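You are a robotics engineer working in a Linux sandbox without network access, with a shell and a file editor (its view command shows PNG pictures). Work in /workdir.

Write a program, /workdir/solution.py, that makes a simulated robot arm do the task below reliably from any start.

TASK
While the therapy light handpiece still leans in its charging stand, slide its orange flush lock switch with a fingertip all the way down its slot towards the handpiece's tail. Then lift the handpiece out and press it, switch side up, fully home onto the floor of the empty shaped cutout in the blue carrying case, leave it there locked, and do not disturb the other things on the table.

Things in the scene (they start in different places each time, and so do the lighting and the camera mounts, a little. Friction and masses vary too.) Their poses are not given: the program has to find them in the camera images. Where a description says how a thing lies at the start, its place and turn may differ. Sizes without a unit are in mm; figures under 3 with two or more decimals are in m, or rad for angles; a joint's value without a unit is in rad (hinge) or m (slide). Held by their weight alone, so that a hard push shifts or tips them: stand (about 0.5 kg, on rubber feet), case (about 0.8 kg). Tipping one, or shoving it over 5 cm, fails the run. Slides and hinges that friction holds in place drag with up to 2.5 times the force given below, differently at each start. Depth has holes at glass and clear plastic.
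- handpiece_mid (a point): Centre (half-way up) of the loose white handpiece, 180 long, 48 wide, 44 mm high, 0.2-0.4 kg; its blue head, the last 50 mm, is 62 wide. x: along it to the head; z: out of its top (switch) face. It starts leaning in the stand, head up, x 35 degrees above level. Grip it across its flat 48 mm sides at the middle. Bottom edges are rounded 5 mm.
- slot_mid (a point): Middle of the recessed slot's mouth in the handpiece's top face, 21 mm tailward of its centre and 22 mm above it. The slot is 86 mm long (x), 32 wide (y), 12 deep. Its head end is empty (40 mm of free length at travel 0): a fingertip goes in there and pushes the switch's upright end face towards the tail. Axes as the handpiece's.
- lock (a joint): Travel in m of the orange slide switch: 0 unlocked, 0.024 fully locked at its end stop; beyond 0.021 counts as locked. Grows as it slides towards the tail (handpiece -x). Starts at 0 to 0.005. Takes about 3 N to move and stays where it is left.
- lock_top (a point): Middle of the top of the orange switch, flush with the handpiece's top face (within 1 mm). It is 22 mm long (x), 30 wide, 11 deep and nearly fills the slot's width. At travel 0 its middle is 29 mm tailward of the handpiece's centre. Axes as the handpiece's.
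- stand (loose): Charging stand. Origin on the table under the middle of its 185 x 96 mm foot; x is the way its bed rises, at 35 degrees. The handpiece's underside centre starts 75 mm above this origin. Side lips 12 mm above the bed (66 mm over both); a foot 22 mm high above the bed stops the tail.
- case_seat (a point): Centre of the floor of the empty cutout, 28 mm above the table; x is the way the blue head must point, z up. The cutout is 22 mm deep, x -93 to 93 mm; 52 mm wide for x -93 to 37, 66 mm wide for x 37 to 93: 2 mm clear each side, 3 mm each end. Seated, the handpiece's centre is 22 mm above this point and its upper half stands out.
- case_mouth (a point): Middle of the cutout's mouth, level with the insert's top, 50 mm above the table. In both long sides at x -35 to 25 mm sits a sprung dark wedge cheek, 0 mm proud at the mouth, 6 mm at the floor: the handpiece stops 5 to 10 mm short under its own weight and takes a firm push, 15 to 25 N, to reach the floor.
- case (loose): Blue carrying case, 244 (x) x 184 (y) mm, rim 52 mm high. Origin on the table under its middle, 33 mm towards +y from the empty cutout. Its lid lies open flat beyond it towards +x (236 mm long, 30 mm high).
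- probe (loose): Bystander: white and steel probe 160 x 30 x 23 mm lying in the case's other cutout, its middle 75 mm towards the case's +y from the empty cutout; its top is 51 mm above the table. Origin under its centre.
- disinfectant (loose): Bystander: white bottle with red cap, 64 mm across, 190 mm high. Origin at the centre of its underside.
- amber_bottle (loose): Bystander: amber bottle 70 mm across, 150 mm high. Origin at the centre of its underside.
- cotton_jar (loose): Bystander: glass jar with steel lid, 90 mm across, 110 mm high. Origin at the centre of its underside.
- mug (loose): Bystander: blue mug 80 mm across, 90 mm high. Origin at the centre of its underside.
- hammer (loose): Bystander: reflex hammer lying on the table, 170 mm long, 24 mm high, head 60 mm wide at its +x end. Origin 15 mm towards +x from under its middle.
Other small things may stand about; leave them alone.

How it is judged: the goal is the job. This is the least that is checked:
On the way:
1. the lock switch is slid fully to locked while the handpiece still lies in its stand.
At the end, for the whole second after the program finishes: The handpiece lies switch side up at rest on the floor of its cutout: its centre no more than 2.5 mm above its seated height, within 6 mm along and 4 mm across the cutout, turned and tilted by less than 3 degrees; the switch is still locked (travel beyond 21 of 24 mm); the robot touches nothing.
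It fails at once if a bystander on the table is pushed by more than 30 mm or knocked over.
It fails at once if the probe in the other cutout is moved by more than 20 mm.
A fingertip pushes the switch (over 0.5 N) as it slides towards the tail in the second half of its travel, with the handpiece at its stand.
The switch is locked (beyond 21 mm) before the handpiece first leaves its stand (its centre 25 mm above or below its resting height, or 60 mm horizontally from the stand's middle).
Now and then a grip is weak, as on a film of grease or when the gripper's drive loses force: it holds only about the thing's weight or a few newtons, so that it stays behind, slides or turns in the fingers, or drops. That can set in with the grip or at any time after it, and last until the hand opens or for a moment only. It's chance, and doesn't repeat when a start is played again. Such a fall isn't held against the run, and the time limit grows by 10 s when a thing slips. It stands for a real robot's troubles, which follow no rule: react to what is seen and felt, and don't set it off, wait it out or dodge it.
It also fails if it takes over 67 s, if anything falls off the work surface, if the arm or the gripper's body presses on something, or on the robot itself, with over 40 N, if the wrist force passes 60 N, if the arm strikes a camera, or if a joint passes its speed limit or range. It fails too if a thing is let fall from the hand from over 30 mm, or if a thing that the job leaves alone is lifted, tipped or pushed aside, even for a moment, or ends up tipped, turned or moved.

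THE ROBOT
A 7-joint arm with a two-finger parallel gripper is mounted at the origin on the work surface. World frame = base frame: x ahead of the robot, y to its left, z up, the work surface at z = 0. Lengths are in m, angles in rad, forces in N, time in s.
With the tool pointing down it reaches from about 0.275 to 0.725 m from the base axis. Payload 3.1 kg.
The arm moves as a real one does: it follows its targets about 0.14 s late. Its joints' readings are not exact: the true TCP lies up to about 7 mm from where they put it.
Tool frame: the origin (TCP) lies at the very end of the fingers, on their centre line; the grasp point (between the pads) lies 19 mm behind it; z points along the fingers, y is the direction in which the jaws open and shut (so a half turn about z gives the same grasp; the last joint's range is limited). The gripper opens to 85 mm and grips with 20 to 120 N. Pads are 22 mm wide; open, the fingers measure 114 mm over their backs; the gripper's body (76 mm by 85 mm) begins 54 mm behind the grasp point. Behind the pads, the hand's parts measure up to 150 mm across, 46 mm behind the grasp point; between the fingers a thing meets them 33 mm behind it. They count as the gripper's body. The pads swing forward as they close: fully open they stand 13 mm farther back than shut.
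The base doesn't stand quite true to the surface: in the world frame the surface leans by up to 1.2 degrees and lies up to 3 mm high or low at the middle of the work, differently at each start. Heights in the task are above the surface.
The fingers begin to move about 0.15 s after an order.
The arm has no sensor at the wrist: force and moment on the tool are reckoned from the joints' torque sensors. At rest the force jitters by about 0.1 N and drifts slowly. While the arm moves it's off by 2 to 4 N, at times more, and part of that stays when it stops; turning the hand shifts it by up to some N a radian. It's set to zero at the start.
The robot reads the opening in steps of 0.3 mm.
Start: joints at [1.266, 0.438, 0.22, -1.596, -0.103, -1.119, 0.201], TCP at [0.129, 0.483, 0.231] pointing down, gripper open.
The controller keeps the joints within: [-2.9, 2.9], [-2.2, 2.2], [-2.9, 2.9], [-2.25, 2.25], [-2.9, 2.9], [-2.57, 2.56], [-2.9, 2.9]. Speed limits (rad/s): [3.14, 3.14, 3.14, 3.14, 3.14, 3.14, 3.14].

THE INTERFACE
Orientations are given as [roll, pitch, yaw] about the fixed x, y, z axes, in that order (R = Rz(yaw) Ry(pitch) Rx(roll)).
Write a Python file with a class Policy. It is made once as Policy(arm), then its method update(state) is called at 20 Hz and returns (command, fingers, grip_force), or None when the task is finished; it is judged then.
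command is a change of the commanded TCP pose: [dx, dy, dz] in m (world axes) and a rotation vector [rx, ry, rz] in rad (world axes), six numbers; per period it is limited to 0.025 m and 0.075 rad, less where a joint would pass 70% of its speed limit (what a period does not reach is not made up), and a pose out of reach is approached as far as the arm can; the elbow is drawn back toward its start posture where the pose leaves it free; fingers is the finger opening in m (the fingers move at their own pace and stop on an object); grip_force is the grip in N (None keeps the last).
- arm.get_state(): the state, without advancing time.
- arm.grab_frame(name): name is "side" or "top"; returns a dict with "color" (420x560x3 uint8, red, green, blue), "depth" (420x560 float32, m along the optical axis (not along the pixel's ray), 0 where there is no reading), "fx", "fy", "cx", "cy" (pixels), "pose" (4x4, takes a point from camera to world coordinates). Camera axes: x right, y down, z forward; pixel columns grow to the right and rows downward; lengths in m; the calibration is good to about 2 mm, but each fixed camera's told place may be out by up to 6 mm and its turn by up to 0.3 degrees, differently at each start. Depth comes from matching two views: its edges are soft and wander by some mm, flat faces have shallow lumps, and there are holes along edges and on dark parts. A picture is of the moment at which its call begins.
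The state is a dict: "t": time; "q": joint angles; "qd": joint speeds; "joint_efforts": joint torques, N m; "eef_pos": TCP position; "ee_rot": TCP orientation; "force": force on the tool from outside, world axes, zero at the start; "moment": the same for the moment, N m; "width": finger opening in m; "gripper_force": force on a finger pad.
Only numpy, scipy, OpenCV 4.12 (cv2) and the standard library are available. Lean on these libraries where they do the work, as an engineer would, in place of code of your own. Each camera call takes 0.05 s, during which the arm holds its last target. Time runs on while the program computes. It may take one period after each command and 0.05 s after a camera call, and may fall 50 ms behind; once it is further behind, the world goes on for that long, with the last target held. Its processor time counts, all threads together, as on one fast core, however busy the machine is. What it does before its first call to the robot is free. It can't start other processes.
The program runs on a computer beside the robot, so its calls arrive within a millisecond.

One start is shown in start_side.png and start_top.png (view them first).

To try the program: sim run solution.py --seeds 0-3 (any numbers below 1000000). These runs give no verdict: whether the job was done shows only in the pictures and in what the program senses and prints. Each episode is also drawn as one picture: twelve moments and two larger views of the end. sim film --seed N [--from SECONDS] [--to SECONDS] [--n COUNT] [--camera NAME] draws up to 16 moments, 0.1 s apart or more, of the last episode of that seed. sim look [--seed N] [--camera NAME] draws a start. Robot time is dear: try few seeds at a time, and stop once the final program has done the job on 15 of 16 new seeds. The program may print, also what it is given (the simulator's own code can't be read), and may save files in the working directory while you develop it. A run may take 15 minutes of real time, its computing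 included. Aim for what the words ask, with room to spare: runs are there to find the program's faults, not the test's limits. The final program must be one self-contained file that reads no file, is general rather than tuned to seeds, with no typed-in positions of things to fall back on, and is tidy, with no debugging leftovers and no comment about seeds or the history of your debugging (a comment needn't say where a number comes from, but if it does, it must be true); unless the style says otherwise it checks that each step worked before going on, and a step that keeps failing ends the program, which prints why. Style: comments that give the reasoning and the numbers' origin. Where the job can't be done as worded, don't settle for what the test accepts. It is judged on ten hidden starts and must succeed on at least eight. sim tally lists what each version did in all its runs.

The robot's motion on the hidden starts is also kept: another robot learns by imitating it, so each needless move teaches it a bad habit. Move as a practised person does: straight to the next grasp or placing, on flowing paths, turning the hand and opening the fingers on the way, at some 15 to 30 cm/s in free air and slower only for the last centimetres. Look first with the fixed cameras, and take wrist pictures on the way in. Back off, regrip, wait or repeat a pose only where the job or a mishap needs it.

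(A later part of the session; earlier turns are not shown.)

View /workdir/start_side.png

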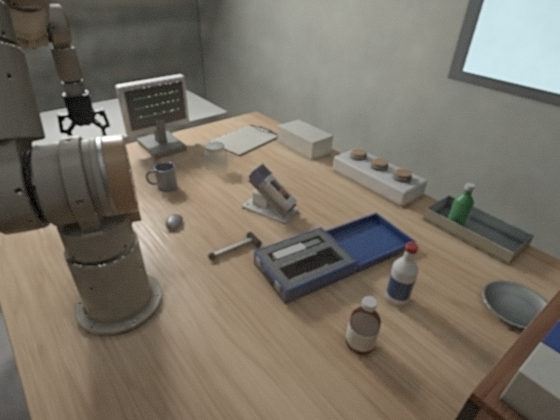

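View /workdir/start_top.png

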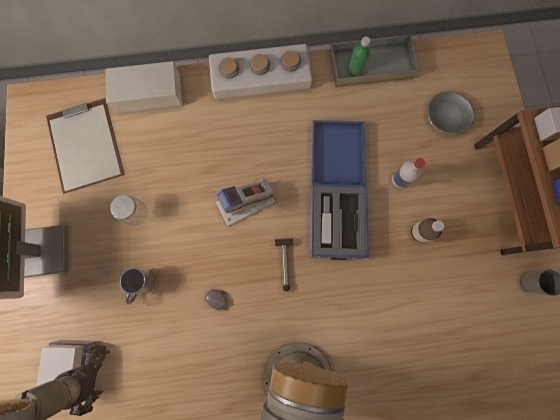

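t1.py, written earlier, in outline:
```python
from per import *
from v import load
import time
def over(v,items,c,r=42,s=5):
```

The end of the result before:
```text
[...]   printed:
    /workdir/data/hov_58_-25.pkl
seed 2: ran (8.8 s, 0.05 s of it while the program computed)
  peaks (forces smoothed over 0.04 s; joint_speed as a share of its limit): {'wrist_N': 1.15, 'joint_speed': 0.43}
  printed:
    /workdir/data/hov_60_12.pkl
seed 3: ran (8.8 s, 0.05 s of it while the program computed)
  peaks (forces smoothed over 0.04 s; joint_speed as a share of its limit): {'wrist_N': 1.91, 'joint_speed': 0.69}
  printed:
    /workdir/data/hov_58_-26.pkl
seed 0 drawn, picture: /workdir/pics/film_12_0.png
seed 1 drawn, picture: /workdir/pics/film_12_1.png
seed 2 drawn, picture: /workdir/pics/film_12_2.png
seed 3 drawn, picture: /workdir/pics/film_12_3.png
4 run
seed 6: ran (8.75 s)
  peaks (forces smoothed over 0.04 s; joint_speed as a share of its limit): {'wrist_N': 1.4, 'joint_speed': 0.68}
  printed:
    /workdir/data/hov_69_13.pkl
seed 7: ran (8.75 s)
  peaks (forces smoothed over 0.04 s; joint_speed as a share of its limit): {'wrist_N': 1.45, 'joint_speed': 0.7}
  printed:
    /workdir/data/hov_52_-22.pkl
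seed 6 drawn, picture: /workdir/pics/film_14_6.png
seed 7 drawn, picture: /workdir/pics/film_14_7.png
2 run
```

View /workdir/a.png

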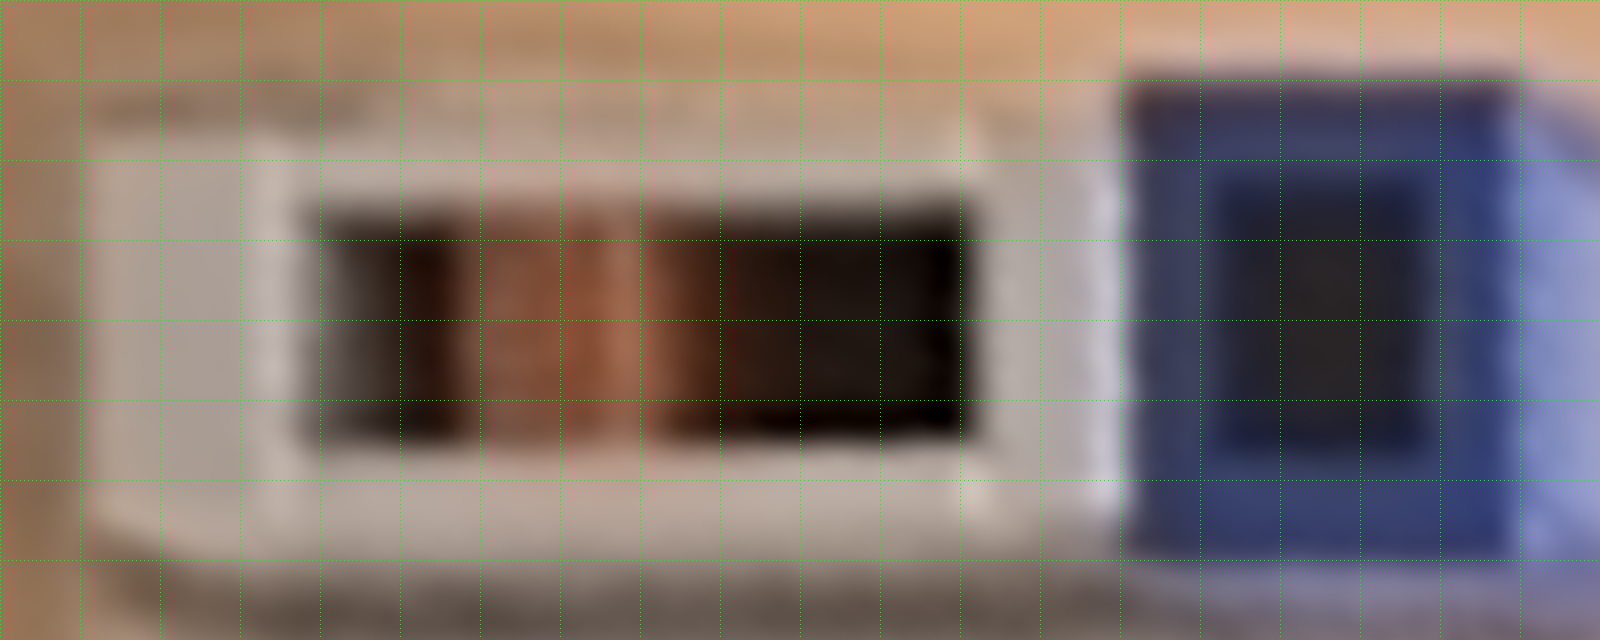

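```bash
cd /workdir; cat > t3.py <<'E'
from t1 import *
import pickle
N=['55_13','58_-25','60_12','58_-26','69_13','52_-22']
def tcp(st): return pose(Rotation.from_euler('xyz',st['ee_rot']).as_matrix(),st['eef_pos'])
if __name__=='__main__':
  rows=[]
  for n in N:
    log,pics=pickle.load(open(f'data/hov_{n}.pkl','rb')); row=[]
    for fr,st in pics[1:]:
        T=tcp(st); c=[l for l in log if l[0]['t']<st['t']][-1][1]
        print(n,st['q'],desc(inv(c)@T),st['force'],st['width'],st['gripper_force'])
        w=st['width']*500+7; b=(-11,11,-w,w,-37,0)
        for k in fr: row.append(over(View(fr[k]),[(Model([b],[],contour(b,DARK)),T)],T[:3,3],36,6))
    rows.append(np.hstack(row))
  cv2.imwrite('a.png',np.vstack(rows[:3]));cv2.imwrite('b.png',np.vstack(rows[3:]))
  log,pics=pickle.load(open(f'data/hov_{N[0]}.pkl','rb'))
  for i,(st,c) in enumerate(log):
    if i%4==0 or 56<i<76: print(round(st['t'],2),desc(c)[:3],(st['eef_pos']-c[:3,3])*1000,(st['eef_pos']-log[max(i-2,0)][1][:3,3])*1000,st['force'],round(st['width'],4),round(st['gripper_force'],1))
E
python3 t3.py
```

View /workdir/a.png

View /workdir/b.png

View /workdir/pics/film_12_1.png

```text
55_13 [-0.33  0.73  0.34 -1.46  0.46 -1.06 -1.86] [-0.1  0.8 -0.1 -0.1  0.   0. ] [-3.17  0.97  1.48] 0.0 0.0
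55_13 [-0.23  0.81  0.06 -1.41 -0.04 -0.93 -0.27] [ 0.8  0.3 -0.1 -0.1  0.   0. ] [ 2.38 -1.67 -1.59] 0.048048 0.0
58_-25 [-0.87  1.29  1.71 -0.53 -1.02 -2.3  -2.08] [65.6 -1.1 20.   0.6 -1.   1.8] [ 2.05  3.9  -2.93] 0.0 0.0
58_-25 [ 0.31  0.77  0.37 -1.39 -0.25 -1.05  0.79] [-34.9 -55.1 -21.2   0.6  -1.    1.8] [-2.16  1.43  0.74] 0.048048 0.0
60_12 [-0.33  0.7   0.32 -1.54  0.56 -0.86 -1.71] [ 3.1  0.8 -2.3 -0.1  0.5  0. ] [ 1.57 -2.26  2.11] 0.0 0.0
60_12 [-0.48  0.86  0.06 -1.32 -0.04 -0.96 -0.2 ] [ 0.9 -1.1 -3.8 -0.1  0.4  0. ] [-2.44 -0.72  0.63] 0.048048 0.0
58_-26 [-0.92  1.23  1.46 -0.54 -0.75 -2.12 -2.03] [36.6 -6.5 10.3  0.5 -1.1  0.5] [-1.76 -1.14 -2.21] 0.0 0.0
58_-26 [ 0.28  0.63  0.2  -1.73 -0.15 -0.79  0.71] [-21.7 -29.  -12.5   0.4  -1.1   0.5] [-1.33 -2.32 -0.97] 0.048048 0.0
69_13 [-0.41  1.24  1.44 -0.53 -0.66 -1.87 -1.59] [ 7.2 -0.4 -0.4 -0.   0.1  0.1] [-1.32 -0.98  0.21] 0.0 0.0
69_13 [-0.61  0.94  0.37 -1.09 -0.33 -1.18 -0.46] [ 0.2 -6.3 -4.6 -0.1  0.2  0.1] [ 0.08 -1.63 -0.04] 0.048048 0.0
52_-22 [-0.85  0.79  0.19 -1.37  0.52 -1.17 -2.  ] [  7.2 -10.7   2.9   0.1  -0.6  -0.2] [-0.93 -1.44 -0.94] 0.0 0.0
52_-22 [ 0.4   0.81  0.12 -1.37 -0.09 -0.96  0.39] [ -4.4 -12.2  -1.    0.   -0.8  -0.2] [ 0.88 -0.91  2.28] 0.048048 0.0
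0.0 [128.  483.2 231.1] [0. 0. 0.] [0. 0. 0.] [0. 0. 0.] 0.0853 0.0
0.48 [131.2 480.4 233.1] [-3.05  2.92 -1.67] [-0.26  0.4   0.12] [ 0.16 -0.9  -0.99] 0.085 0.0
0.68 [144.4 468.4 241.2] [-10.09  10.88  -4.21] [-2.29  3.83  0.47] [-1.06  0.69 -1.17] 0.0585 0.0
0.88 [166.4 448.5 253.1] [-14.48  14.18  -6.94] [-2.46  3.31 -0.7 ] [-0.98  0.3   0.36] 0.0277 0.0
1.08 [195.7 422.  265.8] [-19.15  18.7   -6.8 ] [-3.69  4.73 -0.51] [-1.05  0.39 -0.54] 0.0003 0.0
1.28 [230.7 390.4 276.4] [-22.81  22.06  -4.77] [-4.7   5.69  0.11] [-1.28  0.25  1.57] 0.0 0.0
1.48 [269.8 355.1 282.4] [-25.52  24.44  -1.16] [-5.55  6.38  1.11] [-1.35  0.57 -0.51] 0.0 0.0
1.68 [311.5 317.4 281.9] [-27.29  25.9    3.48] [-6.23  6.87  2.34] [-1.59  1.78 -0.15] 0.0 0.0
1.88 [354.1 278.8 274. ] [-29.23  25.28   9.9 ] [-7.89  5.98  5.04] [-0.81  1.    0.02] 0.0 0.0
2.08 [396.2 240.8 259. ] [-27.17  25.6   14.6 ] [-6.32  6.75  6.25] [-1.83  0.86  0.01] 0.0 0.0
2.28 [436.1 204.8 238.1] [-24.85  21.74  18.16] [-5.27  4.04  7.08] [-2.64  2.42  1.25] 0.0 0.0
2.48 [472.3 172.1 213.6] [-22.15  18.98  19.94] [-4.63  3.15  7.38] [-1.09 -0.48 -0.42] 0.0 0.0
2.68 [503.1 144.2 188.4] [-18.51  15.09  19.56] [-3.83  1.83  7.1 ] [-1.62 -0.21  0.47] 0.0 0.0
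2.88 [527.1 122.5 166.1] [-13.7   11.48  17.19] [-2.66  1.5   6.65] [-0.9  -0.39  1.23] 0.0 0.0
3.08 [542.7 108.4 150.4] [-7.93  6.35 12.18] [-1.31  0.37  5.39] [1.06 0.46 0.22] 0.0 0.0
3.13 [545.  106.3 148. ] [-6.36  4.85 10.55] [-0.97 -0.02  4.95] [-0.14 -1.21 -0.08] 0.0 0.0
3.18 [546.8 104.7 146.1] [-4.88  3.35  8.77] [-0.77 -0.37  4.46] [-0.73 -1.5   0.84] 0.0 0.0
3.23 [547.8 103.7 145. ] [-3.33  2.12  6.7 ] [-0.54 -0.4   3.76] [-0.66 -1.24  1.51] 0.0 0.0
3.28 [548.2 103.4 144.6] [-1.65  1.05  4.43] [-0.24 -0.23  2.93] [-1.35 -0.26  2.37] 0.0 0.0
3.33 [548.2 103.4 144.6] [-0.29  0.16  2.5 ] [ 0.07 -0.16  2.12] [-1.5  -0.11  1.71] 0.0 0.0
3.38 [548.2 103.4 144.6] [ 0.38 -0.29  1.34] [ 0.38 -0.29  1.34] [-1.72 -0.71  1.74] 0.0 0.0
3.43 [548.2 103.4 144.6] [ 0.53 -0.25  0.99] [ 0.53 -0.25  0.99] [-2.96 -0.52  1.46] 0.0 0.0
3.48 [548.2 103.4 144.6] [ 1.09 -0.02  1.3 ] [ 1.09 -0.02  1.3 ] [-3.02  0.19  2.85] 0.0 0.0
3.53 [548.2 103.4 144.6] [1.44 0.24 1.42] [1.44 0.24 1.42] [-3.11  0.8   2.57] 0.0 0.0
3.58 [548.2 103.4 144.6] [1.56 0.42 1.27] [1.56 0.42 1.27] [-3.25  0.42  2.27] 0.0 0.0
3.63 [548.2 103.4 144.6] [1.44 0.46 1.22] [1.44 0.46 1.22] [-3.2   0.08  2.1 ] 0.0 0.0
3.68 [548.2 103.4 144.6] [1.1  0.46 0.61] [1.1  0.46 0.61] [-2.97  0.63  2.24] 0.0 0.0
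3.73 [548.2 103.4 144.6] [ 0.6   0.46 -0.31] [ 0.6   0.46 -0.31] [-2.76  0.68  0.96] 0.0 0.0
3.78 [548.2 103.4 144.6] [ 0.21  0.42 -0.9 ] [ 0.21  0.42 -0.9 ] [-2.88  0.06  1.49] 0.0 0.0
3.83 [548.2 103.4 144.6] [-0.01  0.39 -1.37] [-0.01  0.39 -1.37] [-2.73 -0.09  1.6 ] 0.0 0.0
3.88 [548.2 103.4 144.6] [-0.1   0.31 -1.52] [-0.1   0.31 -1.52] [-2.86 -0.18  1.42] 0.0 0.0
3.93 [548.2 103.4 144.6] [ 0.17  0.16 -1.16] [ 0.17  0.16 -1.16] [-3.27  0.27  1.48] 0.0 0.0
3.98 [548.2 103.4 144.6] [ 0.42  0.07 -0.77] [ 0.42  0.07 -0.77] [-3.15  0.31  1.86] 0.0 0.0
4.23 [548.2 103.1 145.1] [ 0.82  0.09 -0.32] [ 0.81 -0.23  0.1 ] [-2.77  0.84  1.67] 0.0 0.0
4.28 [548.2 102.1 146.3] [ 0.84  1.03 -1.56] [ 0.83 -0.26  0.12] [-2.73  0.92  1.32] 0.0 0.0
4.48 [548.1  92.5 158.3] [ 0.87  7.28 -8.82] [ 0.81  1.37 -1.57] [-2.4   0.81  1.45] 0.0209 0.0
4.68 [547.9  75.  177.5] [  3.48  13.43 -12.49] [ 3.38  3.76 -2.36] [-2.36  0.25  1.02] 0.0477 0.0
4.88 [547.7  51.1 197.9] [  3.82  14.78 -12.55] [ 3.7   2.19 -2.61] [-0.94  0.6   0.73] 0.048 0.0
5.08 [547.4  22.8 213.6] [  1.53  16.63 -10.12] [ 1.39  2.01 -3.16] [-0.32  0.17  1.56] 0.048 0.0
5.28 [547.1  -8.3 220.2] [ 0.87 18.67 -3.91] [ 0.72  2.86 -1.95] [ 0.26 -0.38  0.61] 0.048 0.0
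5.48 [546.8 -40.6 215.3] [-1.25 20.14  4.12] [-1.4   4.01  0.18] [ 1.07 -0.28 -0.32] 0.048 0.0
5.68 [546.5 -72.1 198.9] [-0.21 19.57 16.01] [-0.36  3.97  6.49] [ 1.05 -2.2   0.05] 0.048 0.0
5.88 [ 546.2 -101.3  173.6] [-0.38 18.27 21.4 ] [-0.52  4.08  7.85] [ 2.9  -1.43  0.51] 0.048 0.0
6.08 [ 546.  -126.4  144. ] [-0.36 15.76 23.58] [-0.48  3.82  8.59] [ 1.81  0.46 -2.18] 0.048 0.0
6.28 [ 545.8 -145.7  116.3] [-0.46 12.05 21.34] [-0.55  3.23  8.15] [ 2.35 -1.68 -1.68] 0.048 0.0
6.48 [ 545.7 -157.5   97.3] [-0.68  7.1  14.47] [-0.73  2.27  6.48] [ 2.15 -2.45  0.18] 0.048 0.0
6.68 [ 545.7 -160.3   92.4] [-0.62  1.45  4.69] [-0.62  1.12  4.13] [ 2.17 -1.41 -0.98] 0.048 0.0
6.88 [ 545.7 -160.3   92.4] [2.7  0.73 2.15] [2.7  0.73 2.15] [ 1.63 -0.49 -1.29] 0.048 0.0
7.08 [ 545.7 -160.3   92.4] [ 0.99  0.12 -1.29] [ 0.99  0.12 -1.29] [ 1.28 -1.36 -1.54] 0.048 0.0
7.28 [ 545.7 -160.3   92.4] [ 0.65 -0.12 -0.94] [ 0.65 -0.12 -0.94] [ 2.23 -0.88 -1.13] 0.048 0.0
```

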